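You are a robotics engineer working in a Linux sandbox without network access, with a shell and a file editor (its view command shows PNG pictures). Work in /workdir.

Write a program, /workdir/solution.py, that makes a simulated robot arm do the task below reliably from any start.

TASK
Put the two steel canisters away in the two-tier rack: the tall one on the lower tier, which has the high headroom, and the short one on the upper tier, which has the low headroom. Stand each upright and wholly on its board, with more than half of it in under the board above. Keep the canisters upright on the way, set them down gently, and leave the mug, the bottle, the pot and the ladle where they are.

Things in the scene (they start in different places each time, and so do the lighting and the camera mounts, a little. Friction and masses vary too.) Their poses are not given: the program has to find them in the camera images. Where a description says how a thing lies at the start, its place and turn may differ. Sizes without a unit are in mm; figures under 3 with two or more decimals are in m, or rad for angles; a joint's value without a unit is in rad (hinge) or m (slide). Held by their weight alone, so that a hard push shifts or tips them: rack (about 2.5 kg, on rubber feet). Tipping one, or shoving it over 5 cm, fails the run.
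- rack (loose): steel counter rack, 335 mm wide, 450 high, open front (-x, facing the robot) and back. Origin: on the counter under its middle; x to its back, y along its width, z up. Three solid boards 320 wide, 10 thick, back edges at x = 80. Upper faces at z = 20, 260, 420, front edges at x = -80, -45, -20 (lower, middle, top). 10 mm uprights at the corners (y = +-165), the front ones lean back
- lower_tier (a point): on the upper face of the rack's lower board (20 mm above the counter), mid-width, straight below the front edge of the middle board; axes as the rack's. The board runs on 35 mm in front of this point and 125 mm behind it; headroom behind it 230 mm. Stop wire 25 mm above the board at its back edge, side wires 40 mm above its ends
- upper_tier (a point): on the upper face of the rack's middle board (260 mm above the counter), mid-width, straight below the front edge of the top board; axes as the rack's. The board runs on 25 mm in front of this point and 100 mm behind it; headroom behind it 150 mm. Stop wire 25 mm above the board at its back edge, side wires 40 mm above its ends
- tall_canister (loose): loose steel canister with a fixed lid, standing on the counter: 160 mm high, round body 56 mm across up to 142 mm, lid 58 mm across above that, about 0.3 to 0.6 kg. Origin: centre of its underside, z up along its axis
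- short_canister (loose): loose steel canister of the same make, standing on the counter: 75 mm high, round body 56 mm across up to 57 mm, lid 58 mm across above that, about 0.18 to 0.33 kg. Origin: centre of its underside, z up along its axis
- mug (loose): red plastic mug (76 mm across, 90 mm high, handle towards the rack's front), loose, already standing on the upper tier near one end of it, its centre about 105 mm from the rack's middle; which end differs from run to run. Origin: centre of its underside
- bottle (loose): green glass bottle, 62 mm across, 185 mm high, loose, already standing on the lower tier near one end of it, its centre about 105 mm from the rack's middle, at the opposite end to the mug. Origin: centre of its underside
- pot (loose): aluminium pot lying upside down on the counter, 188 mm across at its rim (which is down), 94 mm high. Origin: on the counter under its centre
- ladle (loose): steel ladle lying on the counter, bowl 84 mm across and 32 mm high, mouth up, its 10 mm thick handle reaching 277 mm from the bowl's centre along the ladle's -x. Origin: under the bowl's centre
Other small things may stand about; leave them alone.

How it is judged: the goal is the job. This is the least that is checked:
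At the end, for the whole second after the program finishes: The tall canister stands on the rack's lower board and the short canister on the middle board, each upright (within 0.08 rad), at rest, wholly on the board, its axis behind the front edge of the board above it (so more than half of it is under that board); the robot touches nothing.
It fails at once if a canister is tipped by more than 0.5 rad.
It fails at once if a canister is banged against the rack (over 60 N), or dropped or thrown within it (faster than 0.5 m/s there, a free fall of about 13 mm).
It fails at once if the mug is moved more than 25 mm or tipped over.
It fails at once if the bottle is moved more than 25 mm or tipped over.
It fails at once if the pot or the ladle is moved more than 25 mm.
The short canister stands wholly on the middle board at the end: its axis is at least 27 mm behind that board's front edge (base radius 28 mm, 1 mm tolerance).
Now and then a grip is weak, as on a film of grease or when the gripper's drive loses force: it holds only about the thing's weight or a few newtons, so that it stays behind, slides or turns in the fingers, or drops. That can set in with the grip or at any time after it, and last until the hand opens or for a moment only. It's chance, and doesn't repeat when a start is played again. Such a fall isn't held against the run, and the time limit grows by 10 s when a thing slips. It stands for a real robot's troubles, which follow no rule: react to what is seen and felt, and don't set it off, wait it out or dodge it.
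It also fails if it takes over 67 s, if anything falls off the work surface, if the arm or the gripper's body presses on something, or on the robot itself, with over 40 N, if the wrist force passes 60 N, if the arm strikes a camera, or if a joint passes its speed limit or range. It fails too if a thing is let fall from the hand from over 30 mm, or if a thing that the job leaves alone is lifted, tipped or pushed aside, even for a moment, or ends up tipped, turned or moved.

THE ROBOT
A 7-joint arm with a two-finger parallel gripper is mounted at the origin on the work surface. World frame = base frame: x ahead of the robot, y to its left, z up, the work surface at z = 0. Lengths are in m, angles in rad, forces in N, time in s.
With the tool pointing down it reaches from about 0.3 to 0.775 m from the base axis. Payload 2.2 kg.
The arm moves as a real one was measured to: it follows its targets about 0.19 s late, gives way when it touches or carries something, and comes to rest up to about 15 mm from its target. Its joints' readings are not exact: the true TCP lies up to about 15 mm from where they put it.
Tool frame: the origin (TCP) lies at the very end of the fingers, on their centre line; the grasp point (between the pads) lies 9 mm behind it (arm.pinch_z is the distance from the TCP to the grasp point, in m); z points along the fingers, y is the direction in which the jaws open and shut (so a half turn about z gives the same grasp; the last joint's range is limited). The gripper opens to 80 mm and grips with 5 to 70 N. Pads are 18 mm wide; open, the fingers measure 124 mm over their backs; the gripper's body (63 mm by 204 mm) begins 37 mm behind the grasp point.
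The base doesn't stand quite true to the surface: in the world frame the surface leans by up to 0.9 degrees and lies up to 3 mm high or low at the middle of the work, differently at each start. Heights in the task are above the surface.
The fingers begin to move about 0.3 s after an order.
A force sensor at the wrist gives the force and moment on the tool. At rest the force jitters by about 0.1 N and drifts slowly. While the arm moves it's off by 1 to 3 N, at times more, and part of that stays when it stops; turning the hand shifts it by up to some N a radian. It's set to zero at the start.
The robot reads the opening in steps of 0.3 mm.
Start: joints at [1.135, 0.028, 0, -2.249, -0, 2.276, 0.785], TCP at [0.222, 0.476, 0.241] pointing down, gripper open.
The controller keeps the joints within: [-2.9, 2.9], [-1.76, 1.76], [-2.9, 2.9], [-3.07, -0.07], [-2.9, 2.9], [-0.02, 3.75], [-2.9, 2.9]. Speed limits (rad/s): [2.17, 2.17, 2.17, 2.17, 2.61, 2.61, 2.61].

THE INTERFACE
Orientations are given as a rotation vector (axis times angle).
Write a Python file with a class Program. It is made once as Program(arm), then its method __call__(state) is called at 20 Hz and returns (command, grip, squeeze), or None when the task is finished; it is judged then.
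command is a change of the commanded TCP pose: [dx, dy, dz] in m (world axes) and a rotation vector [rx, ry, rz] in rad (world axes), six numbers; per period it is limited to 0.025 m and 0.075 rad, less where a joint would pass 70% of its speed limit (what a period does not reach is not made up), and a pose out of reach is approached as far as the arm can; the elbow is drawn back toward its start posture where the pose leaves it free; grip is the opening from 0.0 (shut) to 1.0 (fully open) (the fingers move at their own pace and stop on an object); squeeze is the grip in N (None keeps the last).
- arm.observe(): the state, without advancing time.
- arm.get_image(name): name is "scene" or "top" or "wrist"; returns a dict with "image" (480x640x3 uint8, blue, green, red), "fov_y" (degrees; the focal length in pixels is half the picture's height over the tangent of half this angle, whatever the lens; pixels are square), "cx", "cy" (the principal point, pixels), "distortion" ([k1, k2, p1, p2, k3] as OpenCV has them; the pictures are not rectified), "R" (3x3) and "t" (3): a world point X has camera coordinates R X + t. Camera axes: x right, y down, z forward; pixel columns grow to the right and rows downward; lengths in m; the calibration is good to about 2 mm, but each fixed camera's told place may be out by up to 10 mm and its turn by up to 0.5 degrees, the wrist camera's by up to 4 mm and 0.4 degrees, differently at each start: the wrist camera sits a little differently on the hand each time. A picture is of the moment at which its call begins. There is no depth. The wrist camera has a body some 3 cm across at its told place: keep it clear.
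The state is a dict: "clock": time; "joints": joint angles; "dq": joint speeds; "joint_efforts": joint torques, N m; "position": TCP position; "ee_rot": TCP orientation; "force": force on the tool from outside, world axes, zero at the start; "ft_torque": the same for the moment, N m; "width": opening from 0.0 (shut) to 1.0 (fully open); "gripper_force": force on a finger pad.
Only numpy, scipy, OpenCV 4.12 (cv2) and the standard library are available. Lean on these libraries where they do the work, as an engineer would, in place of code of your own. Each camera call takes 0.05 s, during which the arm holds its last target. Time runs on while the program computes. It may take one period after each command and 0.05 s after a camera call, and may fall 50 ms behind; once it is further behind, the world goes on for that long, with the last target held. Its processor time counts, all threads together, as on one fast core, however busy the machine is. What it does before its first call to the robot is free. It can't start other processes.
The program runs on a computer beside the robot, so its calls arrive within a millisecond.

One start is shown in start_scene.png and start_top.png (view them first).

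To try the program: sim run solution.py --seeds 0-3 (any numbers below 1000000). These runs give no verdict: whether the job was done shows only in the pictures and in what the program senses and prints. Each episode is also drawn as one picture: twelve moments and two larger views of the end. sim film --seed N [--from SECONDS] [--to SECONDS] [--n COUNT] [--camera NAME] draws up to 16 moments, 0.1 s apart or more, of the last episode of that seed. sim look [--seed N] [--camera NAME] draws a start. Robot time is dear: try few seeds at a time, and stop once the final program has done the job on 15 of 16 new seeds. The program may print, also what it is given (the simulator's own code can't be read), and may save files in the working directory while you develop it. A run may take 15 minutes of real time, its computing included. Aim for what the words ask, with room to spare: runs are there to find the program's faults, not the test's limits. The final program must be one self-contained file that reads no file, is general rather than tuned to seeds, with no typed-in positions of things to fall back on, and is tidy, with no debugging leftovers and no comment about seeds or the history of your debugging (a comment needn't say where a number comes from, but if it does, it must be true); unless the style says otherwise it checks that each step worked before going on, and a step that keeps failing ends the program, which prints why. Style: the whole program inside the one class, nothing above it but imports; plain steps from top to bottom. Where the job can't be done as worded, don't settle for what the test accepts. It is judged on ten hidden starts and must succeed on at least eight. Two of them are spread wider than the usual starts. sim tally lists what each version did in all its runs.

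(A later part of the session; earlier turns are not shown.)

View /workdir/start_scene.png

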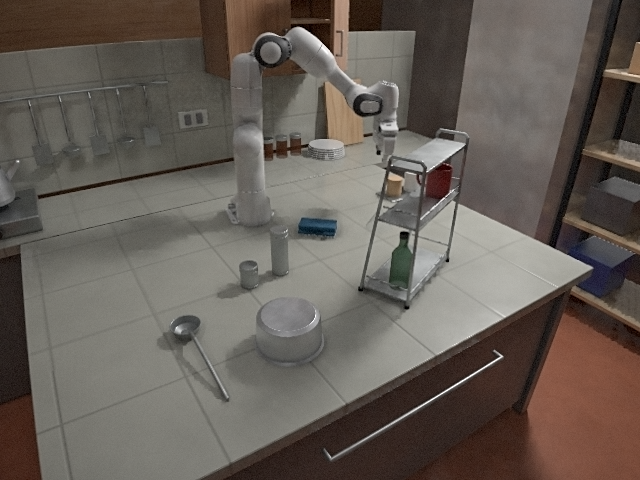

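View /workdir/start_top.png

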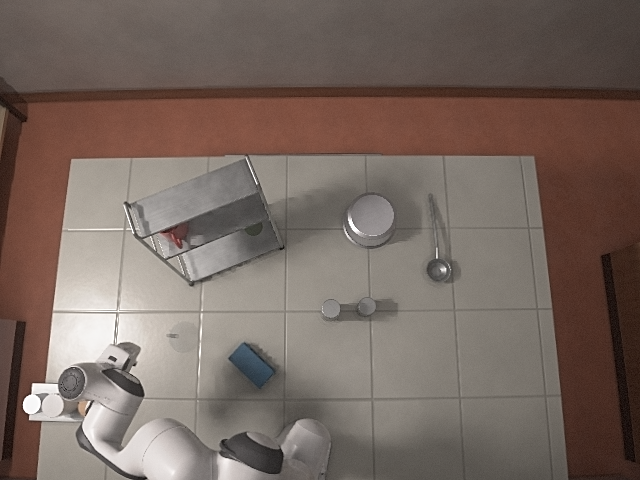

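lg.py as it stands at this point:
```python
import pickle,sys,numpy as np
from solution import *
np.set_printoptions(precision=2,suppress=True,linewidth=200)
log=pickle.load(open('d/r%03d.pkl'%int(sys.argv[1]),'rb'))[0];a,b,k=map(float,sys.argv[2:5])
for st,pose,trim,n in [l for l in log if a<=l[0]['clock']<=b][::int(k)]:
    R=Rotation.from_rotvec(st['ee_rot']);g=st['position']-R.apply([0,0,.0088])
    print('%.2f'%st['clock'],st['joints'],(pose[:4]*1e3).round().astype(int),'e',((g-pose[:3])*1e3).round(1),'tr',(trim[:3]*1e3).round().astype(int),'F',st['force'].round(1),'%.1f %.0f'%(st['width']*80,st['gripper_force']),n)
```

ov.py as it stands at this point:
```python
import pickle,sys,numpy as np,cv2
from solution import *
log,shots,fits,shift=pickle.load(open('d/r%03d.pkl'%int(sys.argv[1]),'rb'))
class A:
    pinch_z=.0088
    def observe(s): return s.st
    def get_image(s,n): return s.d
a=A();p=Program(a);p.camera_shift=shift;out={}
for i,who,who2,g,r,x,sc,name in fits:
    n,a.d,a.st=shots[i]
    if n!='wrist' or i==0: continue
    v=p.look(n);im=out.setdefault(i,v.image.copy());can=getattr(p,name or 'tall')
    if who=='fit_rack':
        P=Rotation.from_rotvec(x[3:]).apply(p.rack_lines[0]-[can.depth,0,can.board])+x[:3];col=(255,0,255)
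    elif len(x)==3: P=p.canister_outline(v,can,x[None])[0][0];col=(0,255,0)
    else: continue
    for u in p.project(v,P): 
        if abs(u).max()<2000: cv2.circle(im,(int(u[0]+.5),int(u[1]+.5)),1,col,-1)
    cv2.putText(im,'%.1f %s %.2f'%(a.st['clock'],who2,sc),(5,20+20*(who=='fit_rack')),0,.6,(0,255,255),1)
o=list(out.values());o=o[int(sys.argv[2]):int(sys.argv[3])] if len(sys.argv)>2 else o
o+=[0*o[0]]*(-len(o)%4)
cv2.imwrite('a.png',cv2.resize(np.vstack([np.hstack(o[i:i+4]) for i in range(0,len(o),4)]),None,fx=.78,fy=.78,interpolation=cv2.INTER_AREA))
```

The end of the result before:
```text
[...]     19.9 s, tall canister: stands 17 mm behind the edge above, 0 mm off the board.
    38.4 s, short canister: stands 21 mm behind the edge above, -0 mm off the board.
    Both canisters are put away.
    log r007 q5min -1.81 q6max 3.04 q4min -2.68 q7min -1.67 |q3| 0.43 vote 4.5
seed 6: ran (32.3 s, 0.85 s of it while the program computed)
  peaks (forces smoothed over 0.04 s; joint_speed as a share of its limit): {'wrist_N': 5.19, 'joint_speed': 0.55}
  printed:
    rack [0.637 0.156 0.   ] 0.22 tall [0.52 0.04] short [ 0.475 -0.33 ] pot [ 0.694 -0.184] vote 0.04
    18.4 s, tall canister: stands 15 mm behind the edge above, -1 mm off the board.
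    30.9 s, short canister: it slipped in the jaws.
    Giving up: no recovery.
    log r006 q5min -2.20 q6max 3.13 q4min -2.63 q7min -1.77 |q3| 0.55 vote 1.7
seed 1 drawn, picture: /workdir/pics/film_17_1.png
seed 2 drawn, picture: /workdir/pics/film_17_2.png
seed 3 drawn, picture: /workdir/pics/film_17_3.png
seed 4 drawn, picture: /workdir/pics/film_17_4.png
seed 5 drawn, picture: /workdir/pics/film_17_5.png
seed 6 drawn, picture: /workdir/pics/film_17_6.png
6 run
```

```bash
cd /workdir; cat > ft.py <<'E'
import pickle,sys,numpy as np
log,shots,fits,shift=pickle.load(open('d/r%03d.pkl'%int(sys.argv[1]),'rb'))
for i,who,who2,g,r,x,sc,name in fits: print('%.1f'%shots[i][2]['clock'],who2,who,'%.2f'%sc,((x-g)*1e3).round(1))
E
python3 lg.py 3 16.5 20 2; python3 lg.py 2 17.5 20 3; python3 ft.py 6; python3 lg.py 6 24.5 31 3; python3 ov.py 6 7 20
```

View /workdir/a.png

```text
16.50 [-0.25  0.54  0.39 -1.97 -1.65  3.14 -1.03] [638 175 173 339] e [ 2.1 -0.  -2.3] tr [11  3 10] F [-0.9  1.4 -5.4] 56.3 55 insert/settle
16.60 [-0.24  0.54  0.37 -1.97 -1.64  3.14 -1.03] [638 175 173 339] e [ 2.8 -0.3 -3.3] tr [10  3 11] F [-0.9  1.6 -5.4] 56.3 55 insert/settle
16.70 [-0.23  0.54  0.36 -1.97 -1.64  3.14 -1.04] [638 175 173 339] e [ 3.3 -0.4 -4.3] tr [ 9  3 12] F [-1.2  1.5 -5.2] 56.3 55 insert/settle
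16.80 [-0.22  0.54  0.35 -1.96 -1.63  3.14 -1.04] [638 175 173 339] e [ 4.2 -0.  -4.6] tr [ 8  3 13] F [-1.1  1.3 -4.1] 56.3 55 insert/settle
16.90 [-0.21  0.54  0.34 -1.96 -1.63  3.15 -1.04] [638 175 173 339] e [ 4.6  0.6 -4.6] tr [ 6  3 15] F [-0.7  1.5 -4.7] 56.3 55 insert/settle
17.00 [-0.2   0.53  0.33 -1.96 -1.62  3.15 -1.04] [638 175 173 339] e [ 4.4  1.1 -4.5] tr [ 5  3 16] F [-1.   1.6 -5.1] 56.3 55 insert/settle
17.10 [-0.19  0.53  0.31 -1.96 -1.62  3.16 -1.04] [638 175 173 339] e [ 4.2  1.2 -4.1] tr [ 4  2 17] F [-1.1  1.7 -5.4] 56.3 55 insert/settle
17.20 [-0.18  0.53  0.3  -1.96 -1.62  3.17 -1.04] [638 175 173 339] e [ 4.1  1.2 -3.2] tr [ 2  2 18] F [-0.9  1.7 -5.6] 56.3 55 insert/settle
17.30 [-0.17  0.52  0.29 -1.96 -1.62  3.18 -1.04] [638 175 173 339] e [ 4.2  1.  -1.7] tr [ 1  2 19] F [-1.1  1.6 -5.5] 56.3 55 insert/settle
17.40 [-0.16  0.52  0.28 -1.96 -1.61  3.18 -1.04] [638 175 173 339] e [ 4.4  0.7 -0.2] tr [ 0  1 19] F [-0.7  1.3 -5.4] 56.3 55 insert/settle
17.50 [-0.15  0.52  0.27 -1.96 -1.61  3.19 -1.04] [638 175 173 339] e [4.1 0.5 0.8] tr [-1  1 19] F [-0.6  1.6 -5.5] 56.3 55 insert/settle
17.60 [-0.14  0.51  0.25 -1.97 -1.61  3.19 -1.04] [638 175 173 339] e [3.2 0.3 1.3] tr [-2  1 18] F [-0.7  1.5 -5.2] 56.3 55 insert/settle
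17.70 [-0.13  0.51  0.24 -1.97 -1.61  3.2  -1.04] [638 175 173 339] e [1.9 0.1 1.2] tr [-3  1 18] F [-0.7  1.9 -5.6] 56.3 55 insert/settle
17.80 [-0.12  0.5   0.23 -1.98 -1.6   3.2  -1.04] [638 175 171 339] e [ 0.7 -0.1  2.3] tr [-3  1 18] F [-1.1  1.8 -5.4] 56.3 55 insert/set_down
17.90 [-0.11  0.5   0.22 -1.98 -1.6   3.2  -1.04] [638 175 170 339] e [-0.3 -0.3  3.3] tr [-3  1 18] F [-0.8  1.9 -5.4] 56.3 55 insert/set_down
18.00 [-0.1   0.5   0.21 -1.98 -1.6   3.21 -1.04] [638 175 168 339] e [-0.7 -0.5  4. ] tr [-3  1 18] F [-0.9  1.7 -5.2] 56.3 55 insert/set_down
18.10 [-0.09  0.5   0.2  -1.98 -1.6   3.21 -1.03] [638 175 167 339] e [-1.1 -0.7  4.6] tr [-3  1 18] F [-0.4  1.5 -5.2] 56.3 55 insert/set_down
18.20 [-0.08  0.5   0.2  -1.98 -1.61  3.21 -1.02] [638 175 165 339] e [-2.  -0.6  4.9] tr [-3  1 18] F [-0.5  1.4 -5. ] 56.3 55 insert/set_down
18.30 [-0.08  0.5   0.19 -1.98 -1.63  3.21 -1.  ] [638 175 164 339] e [-3.5 -0.5  5.1] tr [-3  1 18] F [-0.6  1.6 -5.4] 56.3 55 insert/set_down
18.40 [-0.08  0.5   0.19 -1.98 -1.65  3.21 -0.98] [638 175 162 339] e [-4.5 -0.6  6.1] tr [-3  1 18] F [-0.5  1.3 -3.5] 56.3 55 insert/set_down
18.50 [-0.08  0.5   0.19 -1.98 -1.67  3.21 -0.96] [638 175 161 339] e [-4.9 -0.8  7.6] tr [-3  1 18] F [-0.8  1.5 -3. ] 56.3 55 insert/set_down
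18.60 [-0.08  0.5   0.19 -1.97 -1.68  3.21 -0.94] [638 175 159 339] e [-5.2 -0.9  9.1] tr [-3  1 18] F [-0.6  1.4 -3.1] 56.3 55 insert/set_down
18.70 [-0.08  0.5   0.2  -1.97 -1.7   3.21 -0.92] [638 175 158 339] e [-5.9 -0.5 10.6] tr [-3  1 18] F [-0.3  1.3 -3.2] 56.3 55 insert/set_down
18.80 [-0.09  0.5   0.21 -1.97 -1.72  3.21 -0.91] [638 175 156 339] e [-7.1 -0.1 12.1] tr [-3  1 18] F [-0.4  1.4 -4.1] 56.3 55 insert/set_down
18.90 [-0.1   0.5   0.22 -1.97 -1.74  3.21 -0.9 ] [638 175 155 339] e [-8.2  0.1 13.5] tr [-3  1 18] F [-0.4  1.1 -3.4] 56.3 55 insert/set_down
19.00 [-0.12  0.5   0.23 -1.97 -1.75  3.21 -0.89] [638 175 153 339] e [-9.2  0.  14.9] tr [-3  1 18] F [-0.4  1.3 -3.1] 56.3 55 insert/set_down
19.10 [-0.13  0.5   0.25 -1.97 -1.76  3.21 -0.88] [638 175 152 339] e [-9.6 -0.2 15.5] tr [-3  1 18] F [-0.3  1.4 -2.5] 56.3 55 
17.52 [-0.27  0.56  0.42 -1.92 -1.8   3.09 -0.86] [648 170 175 289] e [ 2.9  0.6 -4.5] tr [ 7  2 12] F [-0.3  0.  -5.4] 56.3 55 insert/settle
17.67 [-0.26  0.56  0.41 -1.92 -1.8   3.09 -0.86] [648 170 175 289] e [ 3.   0.9 -5.1] tr [ 5  2 15] F [-0.2 -0.3 -5.4] 56.3 55 insert/settle
17.82 [-0.26  0.56  0.4  -1.92 -1.79  3.09 -0.86] [648 170 175 289] e [ 3.4  0.6 -4. ] tr [ 4  1 17] F [-0.3  0.1 -5.2] 56.3 55 insert/settle
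17.97 [-0.25  0.55  0.4  -1.92 -1.79  3.1  -0.86] [648 170 175 289] e [ 3.8  0.5 -1.4] tr [ 2  1 18] F [-0.2 -0.4 -5.1] 56.3 55 insert/settle
18.12 [-0.25  0.55  0.39 -1.92 -1.79  3.11 -0.86] [648 170 175 289] e [3.9 0.4 1.2] tr [ 0  1 17] F [-0.6 -0.5 -5. ] 56.3 55 insert/settle
18.27 [-0.25  0.54  0.39 -1.92 -1.79  3.11 -0.86] [648 170 175 289] e [3.7 0.2 2.3] tr [-1  1 17] F [-0.  -0.4 -5. ] 56.3 55 insert/settle
18.42 [-0.25  0.54  0.38 -1.92 -1.79  3.11 -0.86] [648 170 175 289] e [2.8 0.1 1.8] tr [-3  1 16] F [-0.3 -0.5 -5. ] 56.3 55 insert/settle
18.57 [-0.24  0.54  0.38 -1.93 -1.79  3.12 -0.86] [648 170 173 289] e [ 1.3 -0.   1.9] tr [-3  1 15] F [ 0.  -0.3 -5.1] 56.3 55 insert/set_down
18.72 [-0.24  0.54  0.38 -1.93 -1.79  3.12 -0.86] [648 170 171 289] e [ 0.2 -0.   3. ] tr [-3  1 15] F [-0.4 -0.2 -5.2] 56.3 55 insert/set_down
18.87 [-0.24  0.54  0.38 -1.93 -1.79  3.12 -0.86] [648 170 169 289] e [-0.5  0.   4.5] tr [-3  1 15] F [-0.3 -0.2 -5.2] 56.3 55 insert/set_down
19.02 [-0.24  0.54  0.38 -1.93 -1.8   3.12 -0.85] [648 170 166 289] e [-1.2  0.   6.1] tr [-3  1 15] F [-0.3  0.  -5.2] 56.3 55 insert/set_down
19.17 [-0.24  0.54  0.38 -1.93 -1.81  3.12 -0.84] [648 170 164 289] e [-2.1 -0.1  7.5] tr [-3  1 15] F [-0.1 -0.3 -5.3] 56.3 55 insert/set_down
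19.32 [-0.24  0.54  0.38 -1.93 -1.83  3.12 -0.82] [648 170 162 289] e [-3.1 -0.4  8.9] tr [-3  1 15] F [-0.2 -0.4 -5. ] 56.3 55 insert/set_down
19.47 [-0.24  0.54  0.38 -1.93 -1.84  3.12 -0.81] [648 170 160 289] e [-4.  -0.6 10.1] tr [-3  1 15] F [-0.2 -0.2 -5. ] 56.3 55 insert/set_down
19.62 [-0.25  0.54  0.38 -1.93 -1.86  3.12 -0.8 ] [648 170 157 289] e [-5.4 -0.  10.6] tr [-3  1 15] F [-0.3 -0.3 -5.1] 56.3 55 insert/set_down
19.77 [-0.25  0.55  0.39 -1.93 -1.87  3.12 -0.79] [648 170 155 289] e [-6.3  0.4 12.2] tr [-3  1 15] F [ 0.  -0.4 -3.4] 56.3 55 insert/set_down
0.0 job calibrate_wrist_camera 0.58 [ 1.6 -0.9  1.6]
0.1 survey survey 0.34 [-3.3 -4.3  0.   0.   0.  15.1]
4.7 pick locate 0.47 [ 3.8 -4.7  6. ]
5.6 pick locate 0.49 [-1.5 -1.   0.3]
7.2 check_hold locate 0.47 [-0.4 -0.3  0.3]
8.0 check_hold locate 0.48 [-0.6  2.9 -2.3]
11.1 check_hold locate 0.46 [0.  0.5 0.2]
11.1 locate_rack fit_rack 0.18 [  2.   -4.5   7.1 -13.9   1.9  11.6]
13.7 check_hold locate 0.45 [ 0.1  0.2 -0.3]
13.7 locate_rack fit_rack 0.16 [ 0.4 -2.4 -0.8  3.  -3.5  1.8]
18.4 withdraw locate 0.51 [ 1.6  0.7 -0.1]
18.4 withdraw fit_rack 0.19 [-0.   1.1  0.  -5.3  3.3 -6.3]
23.0 pick locate 0.60 [ 5.4 -7.7  7.2]
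23.9 pick locate 0.55 [-1.6  1.4  0.3]
25.4 check_hold locate 0.47 [ 1.5  0.6 -0.6]
26.2 check_hold locate 0.44 [-0.3  0.3  0. ]
30.9 check_hold locate 0.46 [-2.5  1.1 -5.3]
24.50 [-0.44  0.5  -0.13 -2.16 -1.58  2.69 -0.02] [  479  -336    69 -1407] e [0.1 3.1 3.9] tr [ 6  0 -4] F [-0.6 -0.7 -0.8] 80.0 0 pick/settle/wait
24.65 [-0.44  0.51 -0.13 -2.15 -1.58  2.7  -0.02] [  479  -336    69 -1407] e [ 1.   0.9 -0.7] tr [ 6  0 -4] F [-0.4 -0.2 -0.5] 80.0 0 pick/set_jaws/wait
24.80 [-0.44  0.52 -0.13 -2.14 -1.58  2.7  -0.02] [  479  -336    69 -1407] e [ 2.   0.5 -1.2] tr [ 6  0 -4] F [-0.8 -0.4 -0.2] 80.0 0 pick/set_jaws/wait
24.95 [-0.44  0.52 -0.14 -2.14 -1.58  2.7  -0.02] [  479  -336    69 -1407] e [ 2.4  0.3 -0.8] tr [ 6  0 -4] F [-0.6 -0.3 -0.2] 80.0 0 pick/set_jaws/wait
25.10 [-0.44  0.52 -0.14 -2.14 -1.58  2.7  -0.02] [  479  -336    69 -1407] e [ 2.5  0.3 -0.7] tr [ 6  0 -4] F [-0.2 -0.2 -0.3] 69.1 0 pick/set_jaws/wait
25.25 [-0.44  0.52 -0.14 -2.14 -1.58  2.7  -0.02] [  479  -336    69 -1407] e [ 2.5  0.1 -0.7] tr [ 6  0 -4] F [-0.5 -0.1  0.2] 56.3 55 pick/set_jaws/wait
25.45 [-0.43  0.52 -0.15 -2.14 -1.58  2.7  -0.02] [  479  -336    74 -1407] e [ 2.5  0.1 -5.7] tr [ 6  0 -4] F [-0.8 -0.1 -0.2] 56.3 55 pick/move
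25.60 [-0.43  0.52 -0.15 -2.14 -1.58  2.7  -0.02] [  479  -336    89 -1407] e [  2.5   0.1 -20.6] tr [ 6  0 -4] F [-0.7 -0.2 -1.9] 56.3 55 pick/move
25.75 [-0.43  0.51 -0.15 -2.14 -1.58  2.71 -0.02] [  479  -336    99 -1407] e [  3.2  -0.1 -29.2] tr [ 6  0 -4] F [-0.9  0.1 -3.4] 56.3 55 pick/move
25.90 [-0.43  0.5  -0.15 -2.14 -1.57  2.71 -0.04] [  479  -336    99 -1407] e [  6.5  -1.8 -20.7] tr [ 6  0 -4] F [-0.6 -0.3 -2.7] 56.3 55 pick/wait
26.05 [-0.43  0.48 -0.15 -2.14 -1.56  2.71 -0.05] [  479  -336    99 -1407] e [  9.3  -3.4 -12.6] tr [ 6  0 -4] F [-0.4 -0.3 -2.4] 56.3 55 pick/wait
26.20 [-0.43  0.48 -0.15 -2.14 -1.55  2.71 -0.05] [  479  -336   100 -1407] e [  9.2  -3.5 -12.9] tr [ 6  0 -4] F [-0.4 -0.1 -2.9] 56.3 55 carry_to_rack/move
26.40 [-0.42  0.48 -0.16 -2.15 -1.55  2.71 -0.06] [  479  -336   116 -1407] e [  8.3  -3.  -29.7] tr [ 6  0 -4] F [-0.5 -0.2 -3.4] 56.3 55 carry_to_rack/move
26.55 [-0.42  0.47 -0.16 -2.15 -1.53  2.71 -0.08] [  479  -336   149 -1407] e [  9.3  -3.3 -57.3] tr [ 6  0 -4] F [-1.1 -0.3 -4. ] 56.3 55 carry_to_rack/move
26.70 [-0.42  0.43 -0.16 -2.16 -1.47  2.71 -0.15] [  479  -336   186 -1407] e [ 13.   -4.4 -75.8] tr [ 6  0 -4] F [-0.5  0.2 -3.9] 56.3 55 carry_to_rack/move
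26.85 [-0.42  0.36 -0.16 -2.18 -1.37  2.7  -0.27] [  479  -336   223 -1408] e [ 18.2  -6.  -77.9] tr [ 6  0 -4] F [-0.5 -0.6 -2.6] 56.3 55 carry_to_rack/move
27.00 [-0.42  0.27 -0.16 -2.2  -1.27  2.68 -0.39] [  481  -327   253 -1394] e [ 17.  -17.9 -65.3] tr [ 6  0 -4] F [-0.3 -0.5 -3.5] 56.3 55 carry_to_rack/move
27.15 [-0.42  0.19 -0.14 -2.22 -1.19  2.65 -0.49] [  487  -304   270 -1356] e [ 11.2 -37.5 -44.6] tr [ 6  0 -4] F [ 0.1 -0.3 -2.1] 56.3 55 carry_to_rack/move
27.30 [-0.42  0.12 -0.11 -2.25 -1.13  2.62 -0.56] [  496  -272   280 -1300] e [  5.6 -53.4 -28.3] tr [ 6  0 -4] F [-0.8 -1.6 -1.1] 56.3 55 carry_to_rack/move
27.45 [-0.4   0.07 -0.08 -2.28 -1.11  2.6  -0.59] [  503  -240   289 -1244] e [  5.2 -55.7 -25. ] tr [ 6  0 -4] F [-0.9 -0.5 -3. ] 56.3 55 carry_to_rack/move
27.60 [-0.37  0.03 -0.05 -2.3  -1.09  2.59 -0.6 ] [  508  -208   298 -1187] e [  8.8 -52.8 -26.7] tr [ 6  0 -4] F [ 0.2  0.1 -3.2] 56.3 55 carry_to_rack/move
27.75 [-0.34 -0.   -0.01 -2.33 -1.07  2.58 -0.62] [  511  -176   307 -1128] e [ 12.5 -51.4 -27.4] tr [ 6  0 -4] F [-0.9 -0.6 -3. ] 56.3 55 carry_to_rack/move
27.90 [-0.31 -0.04  0.02 -2.35 -1.05  2.57 -0.65] [  514  -143   315 -1070] e [ 14.2 -51.3 -27.2] tr [ 6  0 -4] F [-0.7 -0.9 -2.9] 56.3 55 carry_to_rack/move
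28.05 [-0.28 -0.08  0.05 -2.37 -1.03  2.57 -0.67] [  513  -111   324 -1010] e [ 18.1 -50.8 -26.6] tr [ 6  0 -4] F [-0.6 -0.8 -2.8] 56.3 55 carry_to_rack/move
28.20 [-0.25 -0.11  0.08 -2.39 -1.    2.56 -0.7 ] [ 507  -79  332 -950] e [ 24.8 -49.7 -26. ] tr [ 6  0 -4] F [ 0.  -0.1 -2.8] 56.3 55 carry_to_rack/move
28.35 [-0.22 -0.15  0.11 -2.42 -0.97  2.56 -0.72] [ 500  -47  340 -890] e [ 29.7 -48.7 -26. ] tr [ 6  0 -4] F [ 0.8 -0.8 -3. ] 56.3 55 carry_to_rack/move
28.50 [-0.19 -0.2   0.14 -2.45 -0.94  2.55 -0.75] [ 493  -16  348 -829] e [ 31.  -48.  -25.9] tr [ 6  0 -4] F [-0.9 -0.2 -2.6] 56.3 55 carry_to_rack/move
28.65 [-0.15 -0.25  0.16 -2.48 -0.9   2.55 -0.79] [ 486   16  356 -766] e [ 30.4 -47.1 -25.6] tr [ 6  0 -4] F [-1.6 -0.3 -3.4] 56.3 55 carry_to_rack/move
28.80 [-0.11 -0.29  0.19 -2.5  -0.86  2.54 -0.82] [ 479   47  364 -701] e [ 29.4 -46.1 -25. ] tr [ 6  0 -4] F [-0.5 -0.1 -3.3] 56.3 55 carry_to_rack/move
28.95 [-0.07 -0.33  0.21 -2.52 -0.83  2.53 -0.85] [ 472   78  372 -635] e [ 28.4 -45.4 -24.6] tr [ 6  0 -4] F [-1.4  0.6 -3.6] 56.3 55 carry_to_rack/move
29.10 [-0.02 -0.36  0.23 -2.52 -0.79  2.52 -0.89] [ 468  104  379 -559] e [ 24.7 -40.5 -22.9] tr [ 6  0 -4] F [-0.9 -0.3 -3.8] 56.3 55 carry_to_rack/move
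29.25 [ 0.02 -0.38  0.25 -2.53 -0.76  2.52 -0.93] [ 471  118  382 -455] e [ 14.5 -24.6 -17.9] tr [ 6  0 -4] F [-1.7 -0.1 -2.7] 56.3 55 carry_to_rack/move
29.40 [ 0.06 -0.4   0.25 -2.53 -0.74  2.53 -0.99] [ 480  121  383 -328] e [  0.7  -8.2 -11.8] tr [ 6  0 -4] F [-1.9  0.5 -3.2] 56.3 55 carry_to_rack/move
29.55 [ 0.08 -0.4   0.23 -2.53 -0.73  2.59 -1.09] [ 490  124  383 -198] e [-5.9 -1.1 -7.9] tr [ 6  0 -4] F [-0.8  0.8 -3. ] 56.3 55 carry_to_rack/move
29.70 [ 0.1  -0.39  0.17 -2.55 -0.72  2.69 -1.23] [500 126 383 -71] e [-8.3 -4.7 -5.6] tr [ 6  0 -4] F [-1.4 -0.7 -3.1] 56.3 55 carry_to_rack/move
29.85 [ 0.13 -0.37  0.1  -2.55 -0.68  2.78 -1.4 ] [506 127 383  14] e [-6.1 -7.5 -5.3] tr [ 6  0 -4] F [-1. -1. -3.] 56.3 55 carry_to_rack/move
30.00 [ 0.18 -0.35  0.03 -2.55 -0.62  2.84 -1.56] [508 128 383  42] e [-0.8 -7.5 -6.8] tr [ 6  0 -4] F [-0.5 -1.  -2.6] 56.3 55 carry_to_rack/move
30.15 [ 0.21 -0.33 -0.01 -2.55 -0.58  2.87 -1.66] [508 128 383  42] e [ 2.8 -6.4 -9.4] tr [ 6  0 -4] F [-0.8 -1.  -3.2] 56.3 55 carry_to_rack/settle/wait
30.30 [ 0.22 -0.33 -0.02 -2.55 -0.56  2.88 -1.69] [508 128 383  42] e [  3.5  -4.9 -10.6] tr [ 5  0 -2] F [-1.  -1.1 -3. ] 56.3 55 carry_to_rack/settle
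30.45 [ 0.22 -0.33 -0.02 -2.55 -0.55  2.88 -1.71] [508 128 383  42] e [  3.7  -4.7 -10.2] tr [4 2 3] F [-1.  -0.9 -2.8] 56.3 55 carry_to_rack/settle
30.60 [ 0.23 -0.33 -0.02 -2.55 -0.52  2.88 -1.73] [508 128 383  42] e [ 3.7 -3.5 -9.7] tr [2 4 7] F [-1.3 -0.9 -3.2] 56.3 55 carry_to_rack/settle
30.75 [ 0.23 -0.33 -0.02 -2.55 -0.5   2.88 -1.75] [508 128 383  42] e [ 3.9 -0.6 -7.3] tr [ 0  5 11] F [-0.9 -0.7 -3.3] 56.3 55 carry_to_rack/settle
30.90 [ 0.23 -0.33 -0.01 -2.55 -0.48  2.88 -1.76] [508 128 383  42] e [ 3.5  1.9 -3.1] tr [-1  4 13] F [-1.  -1.  -2.7] 56.3 55 carry_to_rack/settle
```

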